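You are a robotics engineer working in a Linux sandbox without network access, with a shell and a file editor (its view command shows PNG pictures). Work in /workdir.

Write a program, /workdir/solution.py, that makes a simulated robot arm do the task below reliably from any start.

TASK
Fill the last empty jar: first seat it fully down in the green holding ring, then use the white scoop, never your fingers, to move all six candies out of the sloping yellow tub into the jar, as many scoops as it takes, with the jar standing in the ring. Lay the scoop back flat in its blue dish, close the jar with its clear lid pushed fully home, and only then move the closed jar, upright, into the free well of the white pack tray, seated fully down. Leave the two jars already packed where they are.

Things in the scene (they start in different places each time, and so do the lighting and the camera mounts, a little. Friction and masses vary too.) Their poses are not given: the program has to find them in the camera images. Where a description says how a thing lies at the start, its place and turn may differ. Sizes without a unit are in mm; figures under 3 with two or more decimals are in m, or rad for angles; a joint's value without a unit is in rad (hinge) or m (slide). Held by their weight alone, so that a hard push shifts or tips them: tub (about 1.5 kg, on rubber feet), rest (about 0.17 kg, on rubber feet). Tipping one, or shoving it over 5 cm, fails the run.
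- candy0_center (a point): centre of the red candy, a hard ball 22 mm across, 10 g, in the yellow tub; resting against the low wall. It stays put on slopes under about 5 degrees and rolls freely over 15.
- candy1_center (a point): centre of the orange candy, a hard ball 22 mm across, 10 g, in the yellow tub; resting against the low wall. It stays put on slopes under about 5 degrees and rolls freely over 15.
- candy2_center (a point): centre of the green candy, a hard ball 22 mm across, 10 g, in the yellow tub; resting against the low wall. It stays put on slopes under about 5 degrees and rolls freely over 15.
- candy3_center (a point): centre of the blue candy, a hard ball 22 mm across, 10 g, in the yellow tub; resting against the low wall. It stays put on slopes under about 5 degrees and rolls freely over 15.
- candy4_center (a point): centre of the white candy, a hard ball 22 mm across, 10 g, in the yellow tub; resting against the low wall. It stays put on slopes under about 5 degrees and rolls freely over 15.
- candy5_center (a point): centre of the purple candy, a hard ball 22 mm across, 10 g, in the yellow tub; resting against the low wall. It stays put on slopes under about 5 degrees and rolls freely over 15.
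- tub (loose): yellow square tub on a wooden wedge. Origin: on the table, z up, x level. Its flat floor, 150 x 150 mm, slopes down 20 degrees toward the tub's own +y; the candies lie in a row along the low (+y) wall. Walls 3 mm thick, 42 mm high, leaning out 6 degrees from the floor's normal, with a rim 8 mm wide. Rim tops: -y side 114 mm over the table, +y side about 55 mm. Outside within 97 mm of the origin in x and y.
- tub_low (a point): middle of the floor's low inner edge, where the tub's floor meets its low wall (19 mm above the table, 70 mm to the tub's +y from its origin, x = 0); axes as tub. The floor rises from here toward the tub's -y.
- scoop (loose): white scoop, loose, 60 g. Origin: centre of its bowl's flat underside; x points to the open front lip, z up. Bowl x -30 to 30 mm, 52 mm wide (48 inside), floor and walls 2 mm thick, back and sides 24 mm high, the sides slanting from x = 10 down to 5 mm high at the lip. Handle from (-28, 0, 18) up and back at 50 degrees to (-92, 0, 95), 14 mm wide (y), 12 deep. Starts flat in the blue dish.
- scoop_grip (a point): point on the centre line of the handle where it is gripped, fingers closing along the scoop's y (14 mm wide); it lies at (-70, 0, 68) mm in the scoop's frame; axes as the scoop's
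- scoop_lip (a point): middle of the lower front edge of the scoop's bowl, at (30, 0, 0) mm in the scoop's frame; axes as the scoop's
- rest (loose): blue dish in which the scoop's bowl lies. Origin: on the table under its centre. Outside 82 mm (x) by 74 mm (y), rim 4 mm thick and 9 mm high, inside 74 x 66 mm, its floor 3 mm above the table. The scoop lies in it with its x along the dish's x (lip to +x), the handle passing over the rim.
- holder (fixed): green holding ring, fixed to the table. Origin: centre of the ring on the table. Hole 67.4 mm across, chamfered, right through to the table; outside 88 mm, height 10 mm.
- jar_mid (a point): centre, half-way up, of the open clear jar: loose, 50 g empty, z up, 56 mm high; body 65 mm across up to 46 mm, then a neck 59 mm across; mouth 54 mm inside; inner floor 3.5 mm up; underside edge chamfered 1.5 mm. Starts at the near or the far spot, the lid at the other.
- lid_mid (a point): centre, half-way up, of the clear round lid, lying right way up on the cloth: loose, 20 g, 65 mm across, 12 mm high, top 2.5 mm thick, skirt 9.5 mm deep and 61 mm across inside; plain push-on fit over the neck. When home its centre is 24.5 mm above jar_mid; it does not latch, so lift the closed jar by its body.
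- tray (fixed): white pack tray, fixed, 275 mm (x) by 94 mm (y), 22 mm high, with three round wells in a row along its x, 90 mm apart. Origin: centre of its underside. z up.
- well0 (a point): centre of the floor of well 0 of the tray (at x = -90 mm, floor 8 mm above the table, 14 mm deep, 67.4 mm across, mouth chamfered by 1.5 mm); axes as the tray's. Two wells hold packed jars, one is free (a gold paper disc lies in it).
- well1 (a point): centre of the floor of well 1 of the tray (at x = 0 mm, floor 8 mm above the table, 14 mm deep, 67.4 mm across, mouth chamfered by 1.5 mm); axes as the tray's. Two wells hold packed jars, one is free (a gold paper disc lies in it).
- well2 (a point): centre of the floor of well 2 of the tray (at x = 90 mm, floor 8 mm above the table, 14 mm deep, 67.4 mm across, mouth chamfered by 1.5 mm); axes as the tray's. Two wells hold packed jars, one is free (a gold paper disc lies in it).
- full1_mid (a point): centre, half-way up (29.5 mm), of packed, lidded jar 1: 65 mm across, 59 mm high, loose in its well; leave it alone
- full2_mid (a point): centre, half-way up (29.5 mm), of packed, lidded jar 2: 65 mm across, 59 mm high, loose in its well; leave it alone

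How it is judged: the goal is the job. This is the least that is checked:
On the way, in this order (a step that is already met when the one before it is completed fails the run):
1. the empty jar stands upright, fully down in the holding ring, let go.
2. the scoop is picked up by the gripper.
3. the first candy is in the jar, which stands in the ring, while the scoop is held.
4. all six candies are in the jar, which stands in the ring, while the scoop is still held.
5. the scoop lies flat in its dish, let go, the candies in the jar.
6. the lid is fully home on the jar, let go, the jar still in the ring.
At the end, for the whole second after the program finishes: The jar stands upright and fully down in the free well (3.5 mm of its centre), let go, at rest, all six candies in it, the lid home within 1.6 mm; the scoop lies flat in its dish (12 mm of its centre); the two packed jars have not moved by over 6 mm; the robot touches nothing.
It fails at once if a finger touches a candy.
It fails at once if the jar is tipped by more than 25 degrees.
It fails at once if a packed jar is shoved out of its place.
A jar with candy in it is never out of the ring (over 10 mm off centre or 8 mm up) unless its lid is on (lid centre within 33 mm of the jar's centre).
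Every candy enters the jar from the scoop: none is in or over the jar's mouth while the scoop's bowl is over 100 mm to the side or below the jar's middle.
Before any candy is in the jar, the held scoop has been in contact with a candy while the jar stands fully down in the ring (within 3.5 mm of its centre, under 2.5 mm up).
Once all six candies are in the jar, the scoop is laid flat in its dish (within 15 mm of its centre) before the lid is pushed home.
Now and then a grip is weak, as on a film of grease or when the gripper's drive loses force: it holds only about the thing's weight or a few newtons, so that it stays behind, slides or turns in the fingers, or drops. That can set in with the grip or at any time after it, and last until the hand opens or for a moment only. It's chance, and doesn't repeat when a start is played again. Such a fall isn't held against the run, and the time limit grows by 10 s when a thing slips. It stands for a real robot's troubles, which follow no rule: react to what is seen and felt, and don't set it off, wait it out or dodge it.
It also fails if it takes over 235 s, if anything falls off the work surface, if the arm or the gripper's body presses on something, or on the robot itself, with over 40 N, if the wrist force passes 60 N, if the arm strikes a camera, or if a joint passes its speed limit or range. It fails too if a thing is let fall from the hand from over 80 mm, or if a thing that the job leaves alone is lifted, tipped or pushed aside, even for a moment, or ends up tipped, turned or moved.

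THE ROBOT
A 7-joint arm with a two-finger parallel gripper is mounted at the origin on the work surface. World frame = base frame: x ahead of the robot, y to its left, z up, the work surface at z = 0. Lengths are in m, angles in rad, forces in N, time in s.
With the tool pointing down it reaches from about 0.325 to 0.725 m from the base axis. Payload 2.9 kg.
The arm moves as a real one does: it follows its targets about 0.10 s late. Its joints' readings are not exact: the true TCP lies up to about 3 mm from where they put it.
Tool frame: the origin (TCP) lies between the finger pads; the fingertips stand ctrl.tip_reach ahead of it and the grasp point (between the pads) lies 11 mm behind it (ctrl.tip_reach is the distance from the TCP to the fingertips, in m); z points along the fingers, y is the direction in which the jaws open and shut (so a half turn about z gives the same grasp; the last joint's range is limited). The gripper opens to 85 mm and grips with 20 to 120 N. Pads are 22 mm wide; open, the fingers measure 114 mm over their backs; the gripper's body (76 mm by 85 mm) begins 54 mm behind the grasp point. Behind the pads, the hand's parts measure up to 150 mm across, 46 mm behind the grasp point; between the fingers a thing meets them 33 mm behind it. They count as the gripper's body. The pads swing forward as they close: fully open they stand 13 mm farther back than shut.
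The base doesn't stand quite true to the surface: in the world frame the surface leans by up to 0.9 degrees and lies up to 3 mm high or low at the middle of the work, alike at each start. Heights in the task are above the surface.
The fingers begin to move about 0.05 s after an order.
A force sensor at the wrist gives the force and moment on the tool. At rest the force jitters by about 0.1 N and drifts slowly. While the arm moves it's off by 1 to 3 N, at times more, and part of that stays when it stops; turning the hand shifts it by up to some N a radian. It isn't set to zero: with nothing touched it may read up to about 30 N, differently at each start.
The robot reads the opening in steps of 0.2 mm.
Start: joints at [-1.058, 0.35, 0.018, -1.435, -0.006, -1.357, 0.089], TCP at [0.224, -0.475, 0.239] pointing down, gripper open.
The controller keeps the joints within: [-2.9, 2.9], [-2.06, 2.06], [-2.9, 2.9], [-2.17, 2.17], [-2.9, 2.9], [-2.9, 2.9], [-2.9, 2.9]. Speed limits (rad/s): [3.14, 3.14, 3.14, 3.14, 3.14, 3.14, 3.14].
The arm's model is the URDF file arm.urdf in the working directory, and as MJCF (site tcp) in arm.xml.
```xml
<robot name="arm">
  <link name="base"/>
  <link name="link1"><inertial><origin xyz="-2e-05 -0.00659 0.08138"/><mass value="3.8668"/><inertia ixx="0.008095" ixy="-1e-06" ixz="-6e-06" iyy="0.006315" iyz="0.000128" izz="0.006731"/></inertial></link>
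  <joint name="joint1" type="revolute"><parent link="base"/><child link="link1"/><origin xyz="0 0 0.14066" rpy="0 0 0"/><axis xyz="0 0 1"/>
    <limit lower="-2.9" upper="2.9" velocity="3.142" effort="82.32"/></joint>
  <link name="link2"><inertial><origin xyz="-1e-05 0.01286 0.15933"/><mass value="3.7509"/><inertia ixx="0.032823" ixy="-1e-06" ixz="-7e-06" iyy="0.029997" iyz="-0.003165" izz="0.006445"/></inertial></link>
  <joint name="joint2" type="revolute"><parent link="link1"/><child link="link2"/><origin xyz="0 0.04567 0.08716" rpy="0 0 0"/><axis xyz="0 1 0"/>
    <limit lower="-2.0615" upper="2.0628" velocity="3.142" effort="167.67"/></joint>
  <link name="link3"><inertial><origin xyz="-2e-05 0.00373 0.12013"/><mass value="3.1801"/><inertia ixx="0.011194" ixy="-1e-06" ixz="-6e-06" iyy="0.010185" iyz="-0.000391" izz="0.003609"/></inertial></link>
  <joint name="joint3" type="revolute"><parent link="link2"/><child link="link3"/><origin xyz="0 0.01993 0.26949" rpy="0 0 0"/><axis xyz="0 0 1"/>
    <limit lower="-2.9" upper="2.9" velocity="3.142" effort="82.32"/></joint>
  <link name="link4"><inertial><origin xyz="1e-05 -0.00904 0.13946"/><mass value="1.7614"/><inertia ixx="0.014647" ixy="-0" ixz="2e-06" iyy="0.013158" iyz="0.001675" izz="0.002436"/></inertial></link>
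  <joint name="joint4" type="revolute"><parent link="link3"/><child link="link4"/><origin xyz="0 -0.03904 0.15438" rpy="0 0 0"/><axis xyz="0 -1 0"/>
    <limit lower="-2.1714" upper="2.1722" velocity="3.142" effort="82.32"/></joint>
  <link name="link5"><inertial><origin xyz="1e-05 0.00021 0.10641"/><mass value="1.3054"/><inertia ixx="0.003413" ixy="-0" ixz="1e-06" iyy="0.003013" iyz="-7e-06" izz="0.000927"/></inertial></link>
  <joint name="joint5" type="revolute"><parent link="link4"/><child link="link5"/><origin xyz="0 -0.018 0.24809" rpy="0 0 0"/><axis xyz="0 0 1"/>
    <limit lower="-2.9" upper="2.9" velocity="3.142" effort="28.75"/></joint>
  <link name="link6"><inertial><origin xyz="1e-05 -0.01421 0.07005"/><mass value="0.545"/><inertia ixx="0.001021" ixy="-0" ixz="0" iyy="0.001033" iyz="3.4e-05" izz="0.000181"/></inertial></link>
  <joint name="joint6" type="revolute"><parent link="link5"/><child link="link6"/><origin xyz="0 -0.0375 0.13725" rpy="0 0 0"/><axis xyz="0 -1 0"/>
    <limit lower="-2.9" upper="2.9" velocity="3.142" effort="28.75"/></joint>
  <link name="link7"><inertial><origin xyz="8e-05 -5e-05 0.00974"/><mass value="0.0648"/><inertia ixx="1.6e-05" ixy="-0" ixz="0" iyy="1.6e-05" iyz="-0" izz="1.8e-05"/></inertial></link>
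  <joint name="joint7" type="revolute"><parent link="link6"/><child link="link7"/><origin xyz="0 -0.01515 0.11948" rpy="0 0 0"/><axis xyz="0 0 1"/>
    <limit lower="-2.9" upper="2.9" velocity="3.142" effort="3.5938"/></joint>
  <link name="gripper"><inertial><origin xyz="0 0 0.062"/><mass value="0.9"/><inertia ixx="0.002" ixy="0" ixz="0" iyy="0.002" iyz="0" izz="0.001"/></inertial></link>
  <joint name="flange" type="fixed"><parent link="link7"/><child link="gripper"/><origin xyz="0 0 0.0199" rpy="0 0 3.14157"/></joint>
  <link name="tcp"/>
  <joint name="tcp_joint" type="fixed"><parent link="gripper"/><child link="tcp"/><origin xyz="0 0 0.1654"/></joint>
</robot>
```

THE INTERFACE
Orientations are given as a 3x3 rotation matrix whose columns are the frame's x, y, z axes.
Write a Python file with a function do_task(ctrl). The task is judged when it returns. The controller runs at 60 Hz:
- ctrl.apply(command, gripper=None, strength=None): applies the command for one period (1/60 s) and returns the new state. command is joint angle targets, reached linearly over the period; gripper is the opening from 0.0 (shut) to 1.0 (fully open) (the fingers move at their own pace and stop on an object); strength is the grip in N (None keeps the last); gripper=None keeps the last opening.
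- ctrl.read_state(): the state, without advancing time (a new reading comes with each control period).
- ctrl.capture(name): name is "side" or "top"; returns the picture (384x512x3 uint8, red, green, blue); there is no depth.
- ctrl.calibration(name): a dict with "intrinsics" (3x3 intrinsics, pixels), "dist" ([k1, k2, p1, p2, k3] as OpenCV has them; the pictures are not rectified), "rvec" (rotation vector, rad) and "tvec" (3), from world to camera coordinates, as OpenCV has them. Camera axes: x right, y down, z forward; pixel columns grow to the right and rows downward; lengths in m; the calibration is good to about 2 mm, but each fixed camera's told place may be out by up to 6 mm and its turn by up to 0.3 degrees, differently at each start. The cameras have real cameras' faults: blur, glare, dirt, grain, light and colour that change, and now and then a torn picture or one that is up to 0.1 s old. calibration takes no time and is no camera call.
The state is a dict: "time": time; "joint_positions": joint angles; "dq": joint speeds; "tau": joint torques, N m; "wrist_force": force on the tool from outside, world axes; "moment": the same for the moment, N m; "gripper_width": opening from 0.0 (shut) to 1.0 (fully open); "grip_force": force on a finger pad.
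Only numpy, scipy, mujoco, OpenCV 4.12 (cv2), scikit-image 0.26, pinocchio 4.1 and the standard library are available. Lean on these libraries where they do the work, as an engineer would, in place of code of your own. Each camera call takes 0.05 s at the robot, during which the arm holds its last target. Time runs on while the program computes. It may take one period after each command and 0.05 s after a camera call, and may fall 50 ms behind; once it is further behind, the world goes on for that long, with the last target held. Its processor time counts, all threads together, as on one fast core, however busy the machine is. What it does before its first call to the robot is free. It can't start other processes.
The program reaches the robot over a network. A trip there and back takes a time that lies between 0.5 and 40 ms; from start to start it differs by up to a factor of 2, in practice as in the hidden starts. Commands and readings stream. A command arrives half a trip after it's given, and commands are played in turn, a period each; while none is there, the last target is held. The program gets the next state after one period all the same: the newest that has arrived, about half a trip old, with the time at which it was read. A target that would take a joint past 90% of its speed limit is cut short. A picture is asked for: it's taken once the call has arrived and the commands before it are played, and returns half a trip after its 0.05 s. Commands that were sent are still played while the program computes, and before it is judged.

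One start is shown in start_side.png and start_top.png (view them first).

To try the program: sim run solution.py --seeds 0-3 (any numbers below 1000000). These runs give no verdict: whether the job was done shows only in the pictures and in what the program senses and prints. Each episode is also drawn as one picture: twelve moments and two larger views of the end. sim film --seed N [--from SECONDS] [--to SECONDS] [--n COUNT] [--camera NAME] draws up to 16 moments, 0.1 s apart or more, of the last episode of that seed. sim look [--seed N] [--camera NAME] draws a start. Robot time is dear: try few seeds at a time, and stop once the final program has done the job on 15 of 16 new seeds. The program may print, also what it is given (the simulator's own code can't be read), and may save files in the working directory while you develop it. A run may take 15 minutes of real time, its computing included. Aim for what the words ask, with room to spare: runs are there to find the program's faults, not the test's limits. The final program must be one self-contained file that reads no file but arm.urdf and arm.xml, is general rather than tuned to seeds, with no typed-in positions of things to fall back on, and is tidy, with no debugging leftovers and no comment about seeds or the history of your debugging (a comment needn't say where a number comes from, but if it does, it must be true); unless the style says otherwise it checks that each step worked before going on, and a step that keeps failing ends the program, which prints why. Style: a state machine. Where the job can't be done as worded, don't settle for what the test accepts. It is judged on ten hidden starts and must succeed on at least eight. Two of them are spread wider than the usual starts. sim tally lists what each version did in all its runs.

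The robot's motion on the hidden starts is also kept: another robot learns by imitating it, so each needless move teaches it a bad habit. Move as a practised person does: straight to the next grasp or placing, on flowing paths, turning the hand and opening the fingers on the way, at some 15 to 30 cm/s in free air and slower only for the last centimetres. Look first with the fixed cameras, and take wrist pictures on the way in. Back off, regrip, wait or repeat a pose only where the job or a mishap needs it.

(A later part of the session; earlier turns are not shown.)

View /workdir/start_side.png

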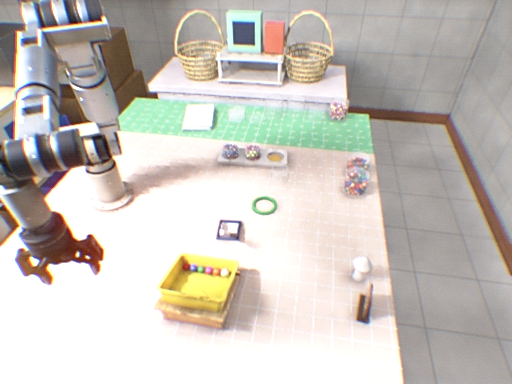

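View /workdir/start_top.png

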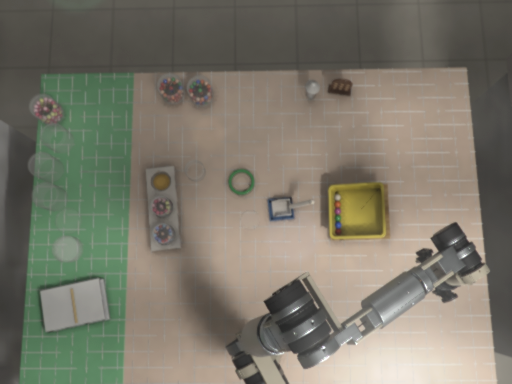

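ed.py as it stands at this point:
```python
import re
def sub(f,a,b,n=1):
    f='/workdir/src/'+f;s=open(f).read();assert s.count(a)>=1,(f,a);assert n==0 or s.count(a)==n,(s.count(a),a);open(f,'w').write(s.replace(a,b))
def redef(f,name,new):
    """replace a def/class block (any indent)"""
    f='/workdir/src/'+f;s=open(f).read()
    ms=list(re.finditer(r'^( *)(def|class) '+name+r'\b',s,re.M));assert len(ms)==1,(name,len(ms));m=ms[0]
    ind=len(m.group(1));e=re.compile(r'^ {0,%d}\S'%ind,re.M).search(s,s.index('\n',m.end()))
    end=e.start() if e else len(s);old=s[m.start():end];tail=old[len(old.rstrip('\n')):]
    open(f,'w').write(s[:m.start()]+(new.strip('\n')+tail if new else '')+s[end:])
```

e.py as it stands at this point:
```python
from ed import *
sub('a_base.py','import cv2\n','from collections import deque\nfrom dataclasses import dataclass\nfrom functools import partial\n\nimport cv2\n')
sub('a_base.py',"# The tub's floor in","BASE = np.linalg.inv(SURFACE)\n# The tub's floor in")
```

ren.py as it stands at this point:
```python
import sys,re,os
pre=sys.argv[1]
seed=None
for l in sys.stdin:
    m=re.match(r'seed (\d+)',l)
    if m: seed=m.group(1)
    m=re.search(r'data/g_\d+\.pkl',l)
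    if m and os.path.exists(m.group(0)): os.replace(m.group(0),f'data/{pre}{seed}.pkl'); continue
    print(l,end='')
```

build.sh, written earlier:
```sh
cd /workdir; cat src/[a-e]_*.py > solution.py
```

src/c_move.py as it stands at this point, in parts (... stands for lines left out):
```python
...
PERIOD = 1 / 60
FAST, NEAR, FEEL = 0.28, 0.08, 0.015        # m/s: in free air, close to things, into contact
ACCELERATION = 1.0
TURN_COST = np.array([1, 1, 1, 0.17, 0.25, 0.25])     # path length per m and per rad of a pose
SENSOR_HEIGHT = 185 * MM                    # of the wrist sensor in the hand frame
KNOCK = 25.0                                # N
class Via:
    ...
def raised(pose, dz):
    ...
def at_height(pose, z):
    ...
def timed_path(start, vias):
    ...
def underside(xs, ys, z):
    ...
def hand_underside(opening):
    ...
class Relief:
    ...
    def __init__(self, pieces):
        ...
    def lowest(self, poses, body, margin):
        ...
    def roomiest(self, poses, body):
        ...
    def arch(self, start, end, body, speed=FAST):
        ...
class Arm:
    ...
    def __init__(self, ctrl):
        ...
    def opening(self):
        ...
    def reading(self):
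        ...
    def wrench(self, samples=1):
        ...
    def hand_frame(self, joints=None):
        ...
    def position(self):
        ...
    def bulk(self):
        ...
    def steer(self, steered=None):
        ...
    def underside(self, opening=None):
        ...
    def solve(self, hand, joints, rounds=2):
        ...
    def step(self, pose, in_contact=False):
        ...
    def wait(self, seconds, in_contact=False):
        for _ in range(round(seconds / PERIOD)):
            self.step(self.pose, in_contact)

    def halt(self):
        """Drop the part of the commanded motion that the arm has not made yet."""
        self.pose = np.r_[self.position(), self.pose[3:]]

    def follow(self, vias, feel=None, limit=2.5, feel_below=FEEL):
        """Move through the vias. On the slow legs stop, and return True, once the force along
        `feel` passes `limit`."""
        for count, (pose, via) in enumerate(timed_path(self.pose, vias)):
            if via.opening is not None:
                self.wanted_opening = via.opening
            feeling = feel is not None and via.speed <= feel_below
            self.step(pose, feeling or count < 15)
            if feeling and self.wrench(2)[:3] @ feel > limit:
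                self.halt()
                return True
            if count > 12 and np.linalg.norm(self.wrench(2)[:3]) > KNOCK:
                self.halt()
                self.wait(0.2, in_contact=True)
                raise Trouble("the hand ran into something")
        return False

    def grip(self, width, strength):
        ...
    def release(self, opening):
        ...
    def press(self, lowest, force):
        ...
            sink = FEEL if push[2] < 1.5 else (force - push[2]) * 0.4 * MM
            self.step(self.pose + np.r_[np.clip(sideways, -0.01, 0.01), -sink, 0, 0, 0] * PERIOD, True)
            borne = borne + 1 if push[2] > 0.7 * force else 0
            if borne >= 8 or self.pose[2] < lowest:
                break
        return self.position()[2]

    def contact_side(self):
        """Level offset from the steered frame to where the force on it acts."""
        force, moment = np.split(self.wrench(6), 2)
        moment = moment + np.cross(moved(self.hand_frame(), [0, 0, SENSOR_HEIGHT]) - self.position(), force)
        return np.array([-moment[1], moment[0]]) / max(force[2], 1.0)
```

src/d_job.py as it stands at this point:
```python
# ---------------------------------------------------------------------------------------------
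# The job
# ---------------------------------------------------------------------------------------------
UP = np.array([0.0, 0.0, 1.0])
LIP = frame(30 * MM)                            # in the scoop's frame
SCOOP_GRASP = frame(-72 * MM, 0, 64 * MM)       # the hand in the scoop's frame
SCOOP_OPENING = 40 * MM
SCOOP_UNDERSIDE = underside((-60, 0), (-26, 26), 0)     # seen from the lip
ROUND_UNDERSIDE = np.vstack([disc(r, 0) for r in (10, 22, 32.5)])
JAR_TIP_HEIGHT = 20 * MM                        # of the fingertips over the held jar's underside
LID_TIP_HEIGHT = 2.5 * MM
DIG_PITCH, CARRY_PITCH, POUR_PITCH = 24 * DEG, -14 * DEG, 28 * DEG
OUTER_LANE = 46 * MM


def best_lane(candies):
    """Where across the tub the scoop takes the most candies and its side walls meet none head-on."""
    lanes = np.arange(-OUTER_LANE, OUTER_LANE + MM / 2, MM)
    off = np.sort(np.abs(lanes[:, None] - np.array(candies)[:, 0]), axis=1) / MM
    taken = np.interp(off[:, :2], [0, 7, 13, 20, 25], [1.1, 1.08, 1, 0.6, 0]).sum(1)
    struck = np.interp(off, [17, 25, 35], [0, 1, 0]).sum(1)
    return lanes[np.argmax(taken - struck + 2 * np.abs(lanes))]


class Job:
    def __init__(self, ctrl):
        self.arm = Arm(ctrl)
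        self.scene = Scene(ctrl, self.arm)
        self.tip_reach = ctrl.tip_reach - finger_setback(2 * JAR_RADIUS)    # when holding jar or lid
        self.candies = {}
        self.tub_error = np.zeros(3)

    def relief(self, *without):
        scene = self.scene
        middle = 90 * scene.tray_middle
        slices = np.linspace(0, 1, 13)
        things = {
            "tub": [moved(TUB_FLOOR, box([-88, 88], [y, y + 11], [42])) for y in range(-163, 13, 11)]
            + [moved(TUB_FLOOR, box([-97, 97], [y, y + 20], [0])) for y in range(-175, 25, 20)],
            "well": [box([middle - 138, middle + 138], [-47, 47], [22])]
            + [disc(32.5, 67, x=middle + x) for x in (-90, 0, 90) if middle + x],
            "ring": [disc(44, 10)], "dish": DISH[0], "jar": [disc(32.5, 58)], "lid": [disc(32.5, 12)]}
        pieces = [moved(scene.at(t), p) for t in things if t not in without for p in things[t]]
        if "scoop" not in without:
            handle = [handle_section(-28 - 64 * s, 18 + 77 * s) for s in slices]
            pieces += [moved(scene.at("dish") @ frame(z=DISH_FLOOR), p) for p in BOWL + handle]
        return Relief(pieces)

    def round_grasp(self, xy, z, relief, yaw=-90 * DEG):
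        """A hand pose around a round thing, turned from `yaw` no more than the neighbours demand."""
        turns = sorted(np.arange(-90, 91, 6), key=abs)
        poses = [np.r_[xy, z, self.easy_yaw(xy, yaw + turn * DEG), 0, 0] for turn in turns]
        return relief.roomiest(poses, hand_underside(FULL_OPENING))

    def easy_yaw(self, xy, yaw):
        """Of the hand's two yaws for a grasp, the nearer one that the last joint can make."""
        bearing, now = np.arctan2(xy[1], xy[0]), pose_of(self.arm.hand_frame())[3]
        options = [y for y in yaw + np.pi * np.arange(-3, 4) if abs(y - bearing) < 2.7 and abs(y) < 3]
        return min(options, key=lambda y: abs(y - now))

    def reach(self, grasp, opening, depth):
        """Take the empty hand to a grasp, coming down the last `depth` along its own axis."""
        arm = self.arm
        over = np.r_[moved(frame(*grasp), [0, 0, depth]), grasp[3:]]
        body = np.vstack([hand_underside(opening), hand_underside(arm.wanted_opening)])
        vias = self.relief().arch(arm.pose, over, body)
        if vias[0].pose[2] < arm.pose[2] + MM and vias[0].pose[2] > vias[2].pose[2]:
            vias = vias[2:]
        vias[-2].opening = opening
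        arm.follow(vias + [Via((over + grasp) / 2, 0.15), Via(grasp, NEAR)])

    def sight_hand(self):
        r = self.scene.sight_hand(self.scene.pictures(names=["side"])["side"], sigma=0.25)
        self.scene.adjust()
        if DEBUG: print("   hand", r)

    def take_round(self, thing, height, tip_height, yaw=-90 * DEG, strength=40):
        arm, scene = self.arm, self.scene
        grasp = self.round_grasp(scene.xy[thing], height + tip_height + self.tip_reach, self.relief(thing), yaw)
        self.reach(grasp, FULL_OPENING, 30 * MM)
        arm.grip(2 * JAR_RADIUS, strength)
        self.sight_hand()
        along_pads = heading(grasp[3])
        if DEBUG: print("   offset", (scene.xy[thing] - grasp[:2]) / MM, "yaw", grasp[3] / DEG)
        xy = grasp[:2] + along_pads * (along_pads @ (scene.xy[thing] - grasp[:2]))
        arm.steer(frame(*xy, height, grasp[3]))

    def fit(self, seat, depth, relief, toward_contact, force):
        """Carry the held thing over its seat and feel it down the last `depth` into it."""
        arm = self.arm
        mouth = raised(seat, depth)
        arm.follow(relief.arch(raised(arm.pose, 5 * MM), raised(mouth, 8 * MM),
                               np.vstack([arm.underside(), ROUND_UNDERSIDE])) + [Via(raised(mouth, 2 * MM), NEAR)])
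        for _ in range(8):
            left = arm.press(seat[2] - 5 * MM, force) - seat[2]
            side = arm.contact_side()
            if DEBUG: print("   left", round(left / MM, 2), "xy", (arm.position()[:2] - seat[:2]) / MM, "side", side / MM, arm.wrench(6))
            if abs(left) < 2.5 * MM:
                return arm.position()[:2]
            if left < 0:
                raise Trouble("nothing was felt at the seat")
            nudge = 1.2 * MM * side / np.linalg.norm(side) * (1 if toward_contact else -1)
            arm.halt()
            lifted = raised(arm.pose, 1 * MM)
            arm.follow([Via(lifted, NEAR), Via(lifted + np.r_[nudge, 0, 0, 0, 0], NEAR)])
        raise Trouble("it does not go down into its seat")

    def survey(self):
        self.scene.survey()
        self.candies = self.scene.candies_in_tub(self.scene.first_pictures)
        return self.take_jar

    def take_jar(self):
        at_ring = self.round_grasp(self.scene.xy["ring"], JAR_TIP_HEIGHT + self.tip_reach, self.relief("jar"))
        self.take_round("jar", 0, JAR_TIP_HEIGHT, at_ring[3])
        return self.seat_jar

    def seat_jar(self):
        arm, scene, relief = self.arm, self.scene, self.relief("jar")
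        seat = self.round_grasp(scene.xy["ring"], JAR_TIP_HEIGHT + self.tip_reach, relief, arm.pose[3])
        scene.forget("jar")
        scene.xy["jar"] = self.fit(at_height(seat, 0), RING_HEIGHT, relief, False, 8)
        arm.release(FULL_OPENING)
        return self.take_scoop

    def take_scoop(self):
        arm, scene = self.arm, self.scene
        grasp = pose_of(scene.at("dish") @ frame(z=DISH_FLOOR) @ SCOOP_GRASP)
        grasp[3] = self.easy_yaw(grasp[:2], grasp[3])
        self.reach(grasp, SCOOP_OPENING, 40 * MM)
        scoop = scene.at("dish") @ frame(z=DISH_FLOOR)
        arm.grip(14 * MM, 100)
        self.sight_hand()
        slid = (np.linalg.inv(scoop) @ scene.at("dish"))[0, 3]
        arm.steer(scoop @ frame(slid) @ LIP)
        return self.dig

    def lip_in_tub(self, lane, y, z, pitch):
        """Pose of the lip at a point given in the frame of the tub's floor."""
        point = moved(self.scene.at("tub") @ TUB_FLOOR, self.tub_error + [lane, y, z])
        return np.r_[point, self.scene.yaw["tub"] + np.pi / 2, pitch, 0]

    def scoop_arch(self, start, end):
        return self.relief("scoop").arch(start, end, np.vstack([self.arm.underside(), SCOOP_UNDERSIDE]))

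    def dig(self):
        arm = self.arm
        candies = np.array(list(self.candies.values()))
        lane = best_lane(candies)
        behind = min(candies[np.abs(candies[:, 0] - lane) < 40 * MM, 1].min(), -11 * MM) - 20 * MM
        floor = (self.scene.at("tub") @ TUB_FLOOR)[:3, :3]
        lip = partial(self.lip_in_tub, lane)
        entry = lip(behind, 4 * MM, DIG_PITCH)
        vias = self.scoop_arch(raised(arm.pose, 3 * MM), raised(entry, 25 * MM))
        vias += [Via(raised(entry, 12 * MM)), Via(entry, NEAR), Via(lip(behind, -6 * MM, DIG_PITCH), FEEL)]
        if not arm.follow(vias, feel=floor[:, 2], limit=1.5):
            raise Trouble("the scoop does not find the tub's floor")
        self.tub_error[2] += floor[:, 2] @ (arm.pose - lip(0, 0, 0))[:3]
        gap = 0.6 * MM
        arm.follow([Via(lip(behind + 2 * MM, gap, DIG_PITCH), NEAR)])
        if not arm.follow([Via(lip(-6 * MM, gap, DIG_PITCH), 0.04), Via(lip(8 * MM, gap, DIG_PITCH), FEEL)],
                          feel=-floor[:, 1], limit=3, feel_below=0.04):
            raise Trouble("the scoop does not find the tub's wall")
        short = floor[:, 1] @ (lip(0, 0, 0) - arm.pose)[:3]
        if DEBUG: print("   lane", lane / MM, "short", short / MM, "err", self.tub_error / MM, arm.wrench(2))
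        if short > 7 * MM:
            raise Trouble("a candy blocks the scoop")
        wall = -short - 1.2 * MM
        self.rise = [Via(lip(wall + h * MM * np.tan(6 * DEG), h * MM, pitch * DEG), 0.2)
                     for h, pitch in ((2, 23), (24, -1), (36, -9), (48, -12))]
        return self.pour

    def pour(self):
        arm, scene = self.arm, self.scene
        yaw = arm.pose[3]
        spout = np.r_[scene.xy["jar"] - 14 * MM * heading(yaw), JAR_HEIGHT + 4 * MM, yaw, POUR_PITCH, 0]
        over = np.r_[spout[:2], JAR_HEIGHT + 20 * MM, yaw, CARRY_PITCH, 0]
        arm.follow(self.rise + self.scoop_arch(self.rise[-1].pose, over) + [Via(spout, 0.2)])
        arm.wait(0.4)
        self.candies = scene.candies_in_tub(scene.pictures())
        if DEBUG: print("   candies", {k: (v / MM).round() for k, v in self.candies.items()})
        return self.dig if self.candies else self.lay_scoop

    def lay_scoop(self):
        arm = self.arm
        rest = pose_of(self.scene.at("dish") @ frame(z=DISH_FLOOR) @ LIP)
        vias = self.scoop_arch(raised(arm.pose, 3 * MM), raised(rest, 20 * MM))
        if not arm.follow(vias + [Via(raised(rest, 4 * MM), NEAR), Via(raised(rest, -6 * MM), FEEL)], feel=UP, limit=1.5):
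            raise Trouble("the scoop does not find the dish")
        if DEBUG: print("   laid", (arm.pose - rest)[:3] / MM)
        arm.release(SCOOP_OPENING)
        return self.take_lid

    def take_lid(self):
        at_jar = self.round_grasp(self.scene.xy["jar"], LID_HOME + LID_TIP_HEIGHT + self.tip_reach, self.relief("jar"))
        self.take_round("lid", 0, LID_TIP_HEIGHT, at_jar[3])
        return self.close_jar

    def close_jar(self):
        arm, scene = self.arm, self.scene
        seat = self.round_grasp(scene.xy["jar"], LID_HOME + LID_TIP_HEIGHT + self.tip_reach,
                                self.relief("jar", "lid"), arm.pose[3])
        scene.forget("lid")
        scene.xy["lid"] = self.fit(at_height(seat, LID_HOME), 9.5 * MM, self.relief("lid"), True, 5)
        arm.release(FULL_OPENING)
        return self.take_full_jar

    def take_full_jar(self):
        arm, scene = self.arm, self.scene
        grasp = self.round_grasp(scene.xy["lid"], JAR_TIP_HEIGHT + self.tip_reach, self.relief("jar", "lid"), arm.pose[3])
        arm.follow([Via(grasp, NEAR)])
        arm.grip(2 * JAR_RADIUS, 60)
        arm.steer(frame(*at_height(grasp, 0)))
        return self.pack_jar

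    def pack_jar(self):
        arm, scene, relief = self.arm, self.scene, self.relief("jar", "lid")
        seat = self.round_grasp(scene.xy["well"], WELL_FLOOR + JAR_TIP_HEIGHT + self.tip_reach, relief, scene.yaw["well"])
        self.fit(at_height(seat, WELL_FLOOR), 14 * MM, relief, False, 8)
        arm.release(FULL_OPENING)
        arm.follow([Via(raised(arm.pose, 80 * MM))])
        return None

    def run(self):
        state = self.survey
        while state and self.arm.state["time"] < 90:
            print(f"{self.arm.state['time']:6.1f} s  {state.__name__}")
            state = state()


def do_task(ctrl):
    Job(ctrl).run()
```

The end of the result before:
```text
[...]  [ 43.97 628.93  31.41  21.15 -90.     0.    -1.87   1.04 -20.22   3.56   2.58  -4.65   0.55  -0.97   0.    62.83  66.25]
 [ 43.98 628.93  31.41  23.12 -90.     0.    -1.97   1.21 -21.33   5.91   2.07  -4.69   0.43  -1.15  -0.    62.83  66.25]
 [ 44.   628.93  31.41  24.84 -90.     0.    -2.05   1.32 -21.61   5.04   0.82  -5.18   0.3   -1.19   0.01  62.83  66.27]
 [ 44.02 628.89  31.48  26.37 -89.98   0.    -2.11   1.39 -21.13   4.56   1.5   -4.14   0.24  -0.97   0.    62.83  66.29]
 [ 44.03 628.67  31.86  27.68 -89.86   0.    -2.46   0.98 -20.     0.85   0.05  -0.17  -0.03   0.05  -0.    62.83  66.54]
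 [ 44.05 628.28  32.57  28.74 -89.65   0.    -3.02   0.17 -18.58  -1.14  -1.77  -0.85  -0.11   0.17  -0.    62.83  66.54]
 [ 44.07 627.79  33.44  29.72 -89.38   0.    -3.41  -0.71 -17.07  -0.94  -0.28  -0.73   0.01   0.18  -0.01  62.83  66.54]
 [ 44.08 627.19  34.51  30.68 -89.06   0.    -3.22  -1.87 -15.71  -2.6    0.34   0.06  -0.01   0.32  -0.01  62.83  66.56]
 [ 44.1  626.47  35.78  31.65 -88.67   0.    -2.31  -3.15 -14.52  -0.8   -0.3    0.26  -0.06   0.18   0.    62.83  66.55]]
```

```bash
cd /workdir; cat > e.py <<'E'
from ed import *
sub('c_move.py','    def contact_side','''    def slide(self, along, normal, distance):
        """Glide lightly over a surface up to a stop expected at `distance`. Returns whether it came."""
        start = self.pose[:3]
        while (gone := along @ (self.pose[:3] - start)) < distance + 10 * MM:
            push = self.wrench(2)[:3]
            if -along @ push > 1.8 + 0.45 * max(normal @ push, 0):
                self.halt()
                return True
            speed = np.interp(gone, [0, 2 * MM, distance - 8 * MM, distance - 3 * MM], [FEEL, 0.04, 0.04, FEEL])
            give = np.clip((normal @ push - 1.5) * 1.5 * MM, -0.003, 0.01)
            self.step(self.pose + np.r_[along * speed + normal * give, 0, 0, 0] * PERIOD, True)
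        return False

    def contact_side''')
sub('d_job.py','''        gap = 0.6 * MM
        arm.follow([Via(lip(behind + 2 * MM, gap, DIG_PITCH), NEAR)])
        if not arm.follow([Via(lip(-6 * MM, gap, DIG_PITCH), 0.04), Via(lip(8 * MM, gap, DIG_PITCH), FEEL)],
                          feel=-floor[:, 1], limit=3, feel_below=0.04):
''','''        if not arm.slide(floor[:, 1], floor[:, 2], -behind):
''')
sub('c_move.py',', feel_below=FEEL','');sub('c_move.py','<= feel_below','<= FEEL')
E
python3 e.py; sh build.sh; time sim run dev.py --seeds 1-8 | python3 ren.py r | grep -v '^      \(jar\|lid\) '
```

```text
seed 1: ran (55.29 s, 0.97 s of it while the program computed)
  peaks (forces smoothed over 0.04 s; joint_speed as a share of its limit): {'wrist_N': 12.86, 'joint_speed': 0.57}
  printed:
       0.0 s  survey
    [0.51 0.57 0.49 0.56 0.49 0.51]
       0.0 s  take_jar
       gripped 62.7 45.502037942642346 [-0.24 -0.52  4.39 -0.08  0.01 -0.01]
       hand (array([-0.82, -0.38]), np.float64(0.9374997608404954))
       offset [ 2.7  -1.12] yaw -90.0
       5.2 s  seat_jar
       left 0.73 xy [ 0.13 -0.08] side [12.7  -4.26] [-0.33  0.99  7.29  0.16 -0.02  0.  ]
       8.4 s  take_scoop
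       gripped 12.3 97.54147410392761 [-0.21  0.21  2.39  0.1   0.04  0.01]
       hand (array([-0.03, -0.03]), np.float64(0.9146795293815153))
      10.8 s  dig
       lane 42.00000000000008 short 2.804172540558746 err [0.  0.  0.1] [ 0.21 -2.    0.4  -0.48 -0.01 -0.03]
      14.3 s  pour
    [0.13 0.57 0.   0.54 0.46 0.51]
       candies {1: array([-63., -10.]), 3: array([-18., -10.]), 5: array([  2., -10.]), 4: array([-40.,  -9.])}
      17.9 s  dig
       lane -4.999999999999963 short 2.032482380271358 err [0.   0.   0.55] [ 0.57 -1.74  1.34 -0.63 -0.13 -0.02]
      21.3 s  pour
    [0.15 0.54 0.   0.   0.45 0.07]
       candies {1: array([-65., -10.]), 4: array([-44.,  -9.])}
      25.1 s  dig
       lane -46.0 short 1.8566050081304315 err [0.  0.  0.9] [ 0.58 -2.    0.7  -0.42 -0.03 -0.02]
      28.6 s  pour
    [0.   0.   0.   0.   0.   0.01]
       candies {}
      32.6 s  lay_scoop
       laid [ 0.18 -0.29  0.81]
      35.2 s  take_lid
       gripped 61.7 44.008689131587744 [ 0.25 -0.07 11.99  0.11  0.09 -0.04]
       hand (array([-0.2 ,  0.03]), np.float64(0.9216224536002098))
       offset [0.21 0.1 ] yaw -90.0
      37.9 s  close_jar
       left 0.95 xy [ 0.12 -0.05] side [17.43  4.24] [-0.49  0.68  6.37  0.15 -0.02 -0.  ]
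      41.5 s  take_full_jar
       gripped 63.0 66.59635595278814 [1.04 0.35 6.77 0.1  0.1  0.  ]
      42.4 s  pack_jar
       left 14.3 xy [ 2.4  -0.82] side [-10.41 -25.61] [ 1.    0.24 12.48 -0.27 -0.08 -0.01]
       left 14.31 xy [ 2.27 -0.76] side [  1.27 -24.79] [-0.73 -1.54  6.39 -0.48  0.15 -0.03]
       left 14.32 xy [ 2.23 -0.77] side [ -0.69 -22.91] [-0.18 -1.21  5.66 -0.38  0.04 -0.02]
       left 14.33 xy [ 2.32 -0.7 ] side [ -1.35 -22.98] [-0.19 -1.39  6.08 -0.43  0.05 -0.01]
       left 14.33 xy [ 2.3 -0.7] side [ -1.04 -23.78] [-0.3  -1.26  6.18 -0.41  0.07 -0.02]
       left 14.26 xy [3.19 1.13] side [-11.57 -23.97] [-0.08 -0.94  7.06 -0.36  0.1  -0.01]
       left 11.62 xy [3.27 2.07] side [ -2.39 -30.33] [-1.6  -2.03 10.65 -0.75  0.36 -0.06]
       left 0.37 xy [3.44 4.22] side [ -1.74 -18.86] [-1.12 -1.79 11.61 -0.59  0.25 -0.01]
seed 2: ran (10.74 s, 0.67 s of it while the program computed)
  peaks (forces smoothed over 0.04 s; joint_speed as a share of its limit): {'wrist_N': 6.95, 'joint_speed': 0.3}
  printed:
       0.0 s  survey
    [0.5  0.57 0.48 0.54 0.51 0.53]
       0.0 s  take_jar
       gripped 63.1 44.931286443024874 [-0.15 -0.47  4.06 -0.01  0.05 -0.  ]
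       hand (array([ 0.39, -0.87]), np.float64(0.9420147772033327))
       offset [-0.78 -3.36] yaw -90.0
       5.2 s  seat_jar
       left -4.8 xy [0.17 0.23] side [55.9 -2.6] [-0.44  0.18  2.57  0.02 -0.05  0.01]
    Traceback (most recent call last):
      File "/workdir/dev.py", line 1161, in do_task
        job.run()
        ~~~~~~~^^
      File "/workdir/dev.py", line 1139, in run
        state = state()
      File "/workdir/dev.py", line 1036, in seat_jar
        scene.xy["jar"] = self.fit(at_height(seat, 0), RING_HEIGHT, relief, False, 8)
                          ~~~~~~~~^^^^^^^^^^^^^^^^^^^^^^^^^^^^^^^^^^^^^^^^^^^^^^^^^^^
      File "/workdir/dev.py", line 1015, in fit
        raise Trouble("nothing was felt at the seat")
    program.Trouble: nothing was felt at the seat
    
seed 3: ran (56.61 s, 1.28 s of it while the program computed)
  peaks (forces smoothed over 0.04 s; joint_speed as a share of its limit): {'wrist_N': 12.7, 'joint_speed': 0.44}
  printed:
       0.0 s  survey
    [0.44 0.58 0.51 0.52 0.43 0.53]
       0.0 s  take_jar
       gripped 63.1 44.92712823674083 [ 0.83  0.09  8.92  0.08  0.09 -0.01]
       hand (array([-0.66,  0.08]), np.float64(0.9418029707328682))
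       offset [2.03 0.59] yaw -90.0
       5.4 s  seat_jar
       left 0.69 xy [-0.11 -0.59] side [28.92 -5.21] [-1.6   1.06  9.29  0.17  0.06  0.  ]
      10.3 s  take_scoop
       gripped 12.3 97.44008660316467 [-0.24  0.11  2.71  0.25  0.09 -0.  ]
       hand (array([ 0.27, -0.21]), np.float64(0.9134300578683988))
      12.3 s  dig
       lane -23.99999999999998 short 3.583134750707722 err [0.   0.   0.32] [ 1.17 -1.96 -0.11 -0.45 -0.23 -0.02]
      16.2 s  pour
    [0.4  0.59 0.52 0.   0.35 0.25]
       candies {1: array([17., -6.]), 2: array([61., -6.]), 0: array([-62.,  -8.]), 4: array([38., -6.])}
      19.6 s  dig
       lane 26.000000000000064 short 3.1061524536806773 err [0.   0.   0.58] [ 0.45 -2.05  0.23 -0.63 -0.19 -0.04]
      22.4 s  pour
    [0.39 0.26 0.42 0.   0.   0.07]
       candies {2: array([66., -6.]), 0: array([-62.,  -8.])}
      25.7 s  dig
       lane -46.0 short 2.8333104517875425 err [0.   0.   0.98] [ 0.41 -1.99  0.47 -0.55 -0.14 -0.03]
      28.7 s  pour
    [0.   0.   0.41 0.   0.   0.07]
       candies {2: array([66., -6.])}
      32.1 s  dig
       lane 46.00000000000008 short 2.744225488816947 err [0.   0.   1.15] [ 1.01 -1.7   0.02 -0.63 -0.22 -0.01]
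      35.0 s  pour
    [0.   0.   0.   0.   0.   0.08]
       candies {}
      38.2 s  lay_scoop
       laid [ 0.12 -0.07  1.07]
      40.8 s  take_lid
       gripped 61.7 44.23105199821293 [ 0.55 -0.16  7.07 -0.08 -0.03 -0.  ]
       hand (array([ 0.  , -0.07]), np.float64(0.9187357486481894))
       offset [ 0.01 -0.12] yaw -90.0
      43.0 s  close_jar
       left 1.12 xy [ 0.1  -0.05] side [11.91 -0.56] [-1.54  1.15  7.86  0.21  0.2  -0.  ]
      47.2 s  take_full_jar
       gripped 62.8 66.95495289866813 [ 0.78  0.55  8.79  0.12  0.08 -0.  ]
      48.0 s  pack_jar
       left 2.98 xy [-0.01  0.99] side [ -7.04 -29.1 ] [-1.69  3.06 12.64  0.26  0.44 -0.09]
       left 3.0 xy [-0.12  1.01] side [-13.5  -28.29] [ 0.47  2.57  9.67  0.26  0.03 -0.04]
       left 3.04 xy [-0.1   1.01] side [-16.13 -28.66] [ 0.85  2.76  7.74  0.35 -0.05 -0.01]
       left 3.05 xy [-0.1  1. ] side [-19.06 -28.73] [ 0.89  2.73  6.86  0.37 -0.05 -0.01]
       left 3.06 xy [-0.1  1. ] side [-19.47 -27.39] [ 0.72  3.03  6.48  0.45 -0.03 -0.02]
       left 3.06 xy [-0.12  0.99] side [-19.21 -28.44] [ 1.13  2.97  6.38  0.43 -0.11 -0.  ]
       left 3.07 xy [-0.09  1.  ] side [-19.71 -26.9 ] [ 0.73  2.53  6.48  0.35 -0.03 -0.01]
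       left 3.06 xy [-0.1  1. ] side [-19.05 -27.53] [ 0.73  2.55  6.54  0.35 -0.03 -0.01]
    Traceback (most recent call last):
      File "/workdir/dev.py", line 1161, in do_task
        job.run()
        ~~~~~~~^^
      File "/workdir/dev.py", line 1139, in run
        state = state()
      File "/workdir/dev.py", line 1130, in pack_jar
        self.fit(at_height(seat, WELL_FLOOR), 14 * MM, relief, False, 8)
        ~~~~~~~~^^^^^^^^^^^^^^^^^^^^^^^^^^^^^^^^^^^^^^^^^^^^^^^^^^^^^^^^
      File "/workdir/dev.py", line 1020, in fit
        raise Trouble("it does not go down into its seat")
    program.Trouble: it does not go down into its seat
    
seed 4: ran (38.01 s, 0.93 s of it while the program computed)
  peaks (forces smoothed over 0.04 s; joint_speed as a share of its limit): {'wrist_N': 10.45, 'joint_speed': 0.47}
  printed:
       0.0 s  survey
    [0.45 0.58 0.49 0.53 0.45 0.57]
       0.0 s  take_jar
       gripped 63.0 45.390839679166675 [ 0.09  0.23  6.17  0.01  0.07 -0.  ]
       hand (array([-0.72, -0.13]), np.float64(0.9022790470660836))
       offset [ 2.21 -0.32] yaw -90.0
       5.0 s  seat_jar
       left 0.77 xy [ 0.18 -0.1 ] side [22.61 -8.59] [-1.06  1.05  7.91  0.15  0.04  0.  ]
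       7.8 s  take_scoop
       gripped 12.3 97.84024000167847 [-0.62  0.19  3.34  0.18  0.18  0.03]
       hand (array([-0.08, -0.15]), np.float64(0.8128770269965837))
      10.2 s  dig
       lane 46.00000000000008 short 1.8966416256426748 err [0.   0.   0.57] [-1.15 -1.38  1.22 -0.48  0.28 -0.05]
      14.1 s  pour
    [0.46 0.22 0.44 0.53 0.44 0.09]
       candies {3: array([-39., -12.]), 0: array([-16., -12.]), 2: array([  8., -11.]), 4: array([-60., -11.])}
      17.7 s  dig
       lane -3.999999999999962 short 1.2446088577786578 err [0.   0.   1.13] [-1.22 -1.42  1.28 -0.46  0.29 -0.03]
      21.0 s  pour
    [0.12 0.12 0.   0.52 0.4  0.11]
       candies {3: array([-42., -12.]), 4: array([-60., -10.])}
      24.6 s  dig
       lane -46.0 short 0.594655961030895 err [0.   0.   1.73] [-0.63 -1.72  1.4  -0.47  0.24 -0.02]
      28.0 s  pour
    [0. 0. 0. 0. 0. 0.]
       candies {}
      31.7 s  lay_scoop
       laid [ 0.34 -0.44  1.79]
      34.0 s  take_lid
       gripped 61.4 43.32648643758148 [ 0.56 -0.48 10.06 -0.03  0.03 -0.01]
    ine 1161, in do_task
        job.run()
        ~~~~~~~^^
      File "/workdir/dev.py", line 1139, in run
        state = state()
      File "/workdir/dev.py", line 1107, in take_lid
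        self.take_round("lid", 0, LID_TIP_HEIGHT, at_jar[3])
        ~~~~~~~~~~~~~~~^^^^^^^^^^^^^^^^^^^^^^^^^^^^^^^^^^^^^
      File "/workdir/dev.py", line 995, in take_round
        arm.grip(2 * JAR_RADIUS, strength)
        ~~~~~~~~^^^^^^^^^^^^^^^^^^^^^^^^^^
      File "/workdir/dev.py", line 869, in grip
        raise Trouble(f"the fingers closed to {self.opening / MM:.0f} mm, not {width / MM:.0f} mm")
    program.Trouble: the fingers closed to 61 mm, not 65 mm
    
seed 5: ran (11.77 s, 0.78 s of it while the program computed)
  peaks (forces smoothed over 0.04 s; joint_speed as a share of its limit): {'wrist_N': 7.54, 'joint_speed': 0.26}
  printed:
       0.0 s  survey
    [0.49 0.56 0.42 0.5  0.35 0.5 ]
       0.0 s  take_jar
       gripped 62.7 46.26920114737004 [ 0.17 -0.6   4.33  0.   -0.06  0.  ]
       hand (array([-0.45,  0.27]), np.float64(0.9176612749290693))
       offset [1.24 1.04] yaw -90.0
       5.2 s  seat_jar
       left 5.67 xy [0.36 0.12] side [ 3.48 28.98] [-0.3  -0.42  6.52  0.11  0.04  0.  ]
       left 5.67 xy [0.3  0.13] side [-1.23 25.71] [ 0.16 -0.36  6.58  0.1  -0.03 -0.  ]
       left 5.68 xy [0.31 0.15] side [ 1.07 28.  ] [-0.01 -0.81  6.72  0.03 -0.01 -0.  ]
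       left 5.69 xy [0.32 0.16] side [ 0.97 28.5 ] [ 0.06 -0.8   6.7   0.03 -0.02 -0.01]
       left 5.69 xy [0.32 0.17] side [ 1.94 29.22] [-0.02 -1.03  6.87 -0.   -0.01 -0.  ]
       left 5.69 xy [0.32 0.18] side [ 0.76 28.44] [ 0.04 -0.98  6.87  0.   -0.01 -0.01]
       left 5.7 xy [0.32 0.17] side [ 2.28 30.21] [ 0.   -1.03  6.92  0.   -0.02 -0.  ]
       left 5.7 xy [0.32 0.18] side [ 2.28 28.6 ] [-0.   -0.97  6.91  0.   -0.02 -0.01]
    Traceback (most recent call last):
      File "/workdir/dev.py", line 1161, in do_task
        job.run()
        ~~~~~~~^^
      File "/workdir/dev.py", line 1139, in run
        state = state()
      File "/workdir/dev.py", line 1036, in seat_jar
        scene.xy["jar"] = self.fit(at_height(seat, 0), RING_HEIGHT, relief, False, 8)
                          ~~~~~~~~^^^^^^^^^^^^^^^^^^^^^^^^^^^^^^^^^^^^^^^^^^^^^^^^^^^
      File "/workdir/dev.py", line 1020, in fit
        raise Trouble("it does not go down into its seat")
    program.Trouble: it does not go down into its seat
    
seed 6: ran (13.47 s, 0.85 s of it while the program computed)
  peaks (forces smoothed over 0.04 s; joint_speed as a share of its limit): {'wrist_N': 9.06, 'joint_speed': 0.35}
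  printed:
       0.0 s  survey
    [0.48 0.57 0.55 0.53 0.47 0.58]
       0.0 s  take_jar
       gripped 63.0 44.76256490685046 [ 0.72 -0.77  8.48 -0.05  0.06 -0.  ]
       hand (array([-0.62, -0.66]), np.float64(0.9294740235184424))
       offset [ 2.33 -2.35] yaw -90.0
       4.8 s  seat_jar
       left 5.68 xy [ 0.69 -0.39] side [20.38 25.63] [-0.74 -0.15  6.67  0.12  0.01  0.  ]
       left 5.64 xy [ 0.82 -0.56] side [18.68 24.77] [-0.43  0.39  6.24  0.22 -0.03  0.  ]
       left 5.56 xy [ 0.88 -0.63] side [17.32 22.82] [-0.7   0.47  6.7   0.24  0.02 -0.01]
       left 5.56 xy [ 0.86 -0.59] side [19.48 23.39] [-0.74  0.15  7.15  0.18  0.01 -0.01]
       left 5.55 xy [ 0.82 -0.58] side [16.88 24.02] [-0.38  0.15  7.01  0.18 -0.04 -0.01]
       left 5.56 xy [ 0.83 -0.57] side [18.35 22.94] [-0.41  0.16  7.04  0.18 -0.05 -0.01]
       left 5.55 xy [ 0.83 -0.58] side [18.42 23.04] [-0.43  0.17  7.05  0.18 -0.05 -0.01]
       left 5.56 xy [ 0.83 -0.58] side [18.19 25.16] [-0.41  0.11  7.02  0.18 -0.05 -0.01]
    Traceback (most recent call last):
      File "/workdir/dev.py", line 1161, in do_task
        job.run()
        ~~~~~~~^^
      File "/workdir/dev.py", line 1139, in run
        state = state()
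      File "/workdir/dev.py", line 1036, in seat_jar
        scene.xy["jar"] = self.fit(at_height(seat, 0), RING_HEIGHT, relief, False, 8)
                          ~~~~~~~~^^^^^^^^^^^^^^^^^^^^^^^^^^^^^^^^^^^^^^^^^^^^^^^^^^^
      File "/workdir/dev.py", line 1020, in fit
        raise Trouble("it does not go down into its seat")
    program.Trouble: it does not go down into its seat
    
seed 7: ran (47.58 s, 1.2 s of it while the program computed)
  peaks (forces smoothed over 0.04 s; joint_speed as a share of its limit): {'wrist_N': 14.09, 'joint_speed': 0.42}
  printed:
       0.0 s  survey
    [0.5  0.6  0.51 0.49 0.46 0.53]
       0.0 s  take_jar
       gripped 63.1 44.42904330790043 [ 0.1  -0.26  6.31 -0.02 -0.08 -0.01]
       hand (array([-0.55, -0.85]), np.float64(0.9304291173777209))
       offset [ 1.93 -2.72] yaw -65.99999999999999
       5.2 s  seat_jar
       left 0.73 xy [ 0.26 -0.13] side [16.05  0.19] [-3.06  1.52 13.42  0.28  0.4   0.  ]
       9.8 s  take_scoop
       gripped 12.3 97.34440684318542 [ 0.16 -0.47  1.56  0.07 -0.01 -0.  ]
       hand (array([-0.16,  0.14]), np.float64(0.9025743346848336))
      12.0 s  dig
       lane 24.000000000000064 short -1.0343852272731697 err [0.   0.   0.36] [ 0.7  -1.82  0.6  -0.48 -0.1   0.05]
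      15.7 s  pour
    [0.15 0.58 0.49 0.   0.39 0.56]
       candies {1: array([66., -9.]), 5: array([-58.,  -6.]), 2: array([-14.,  -6.]), 4: array([-36.,  -6.])}
      19.5 s  dig
       lane -22.99999999999998 short -0.9664595677368647 err [0.   0.   0.54] [-0.3  -1.96  0.35 -0.49  0.04 -0.01]
      22.8 s  pour
    [0.   0.58 0.   0.   0.   0.57]
       candies {1: array([66., -9.]), 5: array([-58.,  -6.])}
      26.4 s  dig
       lane -46.0 short -1.1997068156458581 err [0.   0.   0.76] [-0.66 -1.77  1.04 -0.5   0.04 -0.03]
      29.7 s  pour
    [0.   0.58 0.   0.   0.   0.  ]
       candies {1: array([66., -9.])}
      33.2 s  dig
       lane 46.00000000000008 short -1.1319897133027754 err [0.   0.   0.81] [-0.06 -1.92  0.04 -0.48 -0.05  0.02]
      36.7 s  pour
    [0. 0. 0. 0. 0. 0.]
       candies {}
      40.5 s  lay_scoop
       laid [ 0.32 -0.04  0.99]
      43.0 s  take_lid
       gripped 61.9 43.63134244456887 [ 0.76  0.36 12.62  0.11  0.11 -0.05]
       hand (array([-0.37,  0.  ]), np.float64(0.9092181958627407))
       offset [0.36 0.12] yaw -90.0
      45.3 s  close_jar
    ), raised(mouth, 8 * MM),
        ~~~~~~~~~~^^^^^^^^^^^^^^^^^^^^^^^^^^^^^^^^^^^^^^^^^^^^^^^^^^^^^^^^^^^^^
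                               np.vstack([arm.underside(), ROUND_UNDERSIDE])) + [Via(raised(mouth, 2 * MM), NEAR)])
                               ^^^^^^^^^^^^^^^^^^^^^^^^^^^^^^^^^^^^^^^^^^^^^^^^^^^^^^^^^^^^^^^^^^^^^^^^^^^^^^^^^^^^
      File "/workdir/dev.py", line 848, in follow
        self.step(pose, feeling or count < 15)
        ~~~~~~~~~^^^^^^^^^^^^^^^^^^^^^^^^^^^^^
      File "/workdir/dev.py", line 831, in step
        raise Trouble("it slipped out of the fingers")
    program.Trouble: it slipped out of the fingers
    
seed 8: ran (53.92 s, 0.84 s of it while the program computed)
  peaks (forces smoothed over 0.04 s; joint_speed as a share of its limit): {'wrist_N': 13.48, 'joint_speed': 0.5}
  printed:
       0.0 s  survey
    [0.47 0.58 0.56 0.52 0.47 0.57]
       0.0 s  take_jar
       gripped 63.0 45.64168914221227 [ 0.22 -0.13  7.97  0.02  0.05 -0.  ]
       hand (array([ 0.41, -0.04]), np.float64(0.9122856254994004))
       offset [-1.14 -0.36] yaw -90.0
       4.7 s  seat_jar
       left 0.8 xy [0.3  0.01] side [-5.3 -7.7] [-1.21  0.68  7.17  0.08  0.29 -0.01]
       7.2 s  take_scoop
       gripped 12.2 97.69022226333618 [-0.3  -0.12  4.32  0.18  0.21  0.02]
       hand (array([-0.01, -0.04]), np.float64(0.8252953795043587))
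       9.9 s  dig
       lane 43.00000000000008 short 2.0219386385337565 err [0.   0.   0.02] [-2.09 -1.53  5.37 -0.51  0.44 -0.1 ]
      13.6 s  pour
    [0.03 0.52 0.55 0.55 0.02 0.59]
       candies {5: array([  1., -12.]), 2: array([-20., -13.]), 3: array([-42., -11.]), 1: array([-65., -11.])}
      17.9 s  dig
       lane -6.9999999999999645 short 1.3204313416442826 err [0.   0.   0.48] [-1.04 -1.77  4.58 -0.47  0.2  -0.01]
      21.9 s  pour
    [0.   0.53 0.   0.5  0.   0.21]
       candies {1: array([-65., -11.]), 3: array([-26., -11.])}
      26.1 s  dig
       lane -25.999999999999982 short 0.8280650873737848 err [0.   0.   1.02] [-0.75 -2.14  4.89 -0.63  0.23  0.02]
      30.2 s  pour
    [ 0.    0.53  0.    0.    0.   -0.  ]
       candies {1: array([-65., -11.])}
      34.4 s  dig
       lane -46.0 short 0.7865973856346121 err [0.   0.   0.99] [-0.79 -1.86  4.58 -0.62  0.22  0.03]
      38.5 s  pour
    [ 0. -0.  0.  0.  0.  0.]
       candies {}
      42.8 s  lay_scoop
       laid [0.84 5.4  6.61]
      44.9 s  take_lid
       gripped 61.6 44.21480199413054 [ 0.52 -1.25  9.54 -0.1  -0.    0.  ]
       hand (array([0.03, 0.18]), np.float64(0.8770247540888978))
       offset [-0.09  0.24] yaw -90.0
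      47.2 s  close_jar
       left 9.29 xy [0.22 0.13] side [ -1.93 -27.23] [-0.17  0.72  5.48 -0.01  0.04 -0.01]
       left 9.34 xy [0.18 0.11] side [ -1.21 -25.87] [ 0.13  0.79  5.31  0.01 -0.02 -0.01]
       left 9.39 xy [0.17 0.1 ] side [  2.82 -27.88] [ 0.01  0.76  5.07  0.   -0.02 -0.01]
       left 9.4 xy [0.18 0.13] side [  0.81 -26.15] [ 0.11  0.55  4.96 -0.02 -0.03 -0.01]
       left 9.41 xy [0.18 0.1 ] side [  2.45 -24.87] [ 0.05  0.55  4.82 -0.02 -0.02 -0.01]
       left 9.42 xy [0.18 0.09] side [  0.93 -24.52] [ 0.08  0.53  4.78 -0.02 -0.02 -0.01]
       left 9.42 xy [0.17 0.1 ] side [  3.75 -25.81] [ 0.    0.55  4.7  -0.02 -0.02 -0.01]
       left 9.43 xy [0.17 0.1 ] side [  2.26 -27.29] [ 0.06  0.56  4.72 -0.02 -0.02 -0.01]
    Traceback (most recent call last):
      File "/workdir/dev.py", line 1161, in do_task
        job.run()
        ~~~~~~~^^
      File "/workdir/dev.py", line 1139, in run
        state = state()
      File "/workdir/dev.py", line 1115, in close_jar
        scene.xy["lid"] = self.fit(at_height(seat, LID_HOME), 9.5 * MM, self.relief("lid"), True, 5)
                          ~~~~~~~~^^^^^^^^^^^^^^^^^^^^^^^^^^^^^^^^^^^^^^^^^^^^^^^^^^^^^^^^^^^^^^^^^^
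      File "/workdir/dev.py", line 1020, in fit
        raise Trouble("it does not go down into its seat")
    program.Trouble: it does not go down into its seat
    
seed 1 drawn, picture: /workdir/pics/film_34_1.png
seed 2 drawn, picture: /workdir/pics/film_34_2.png
seed 3 drawn, picture: /workdir/pics/film_34_3.png
seed 4 drawn, picture: /workdir/pics/film_34_4.png
seed 5 drawn, picture: /workdir/pics/film_34_5.png
seed 6 drawn, picture: /workdir/pics/film_34_6.png
seed 7 drawn, picture: /workdir/pics/film_34_7.png
seed 8 drawn, picture: /workdir/pics/film_34_8.png
8 run

real	4m38.804s
user	0m0.065s
sys	0m0.015s
```

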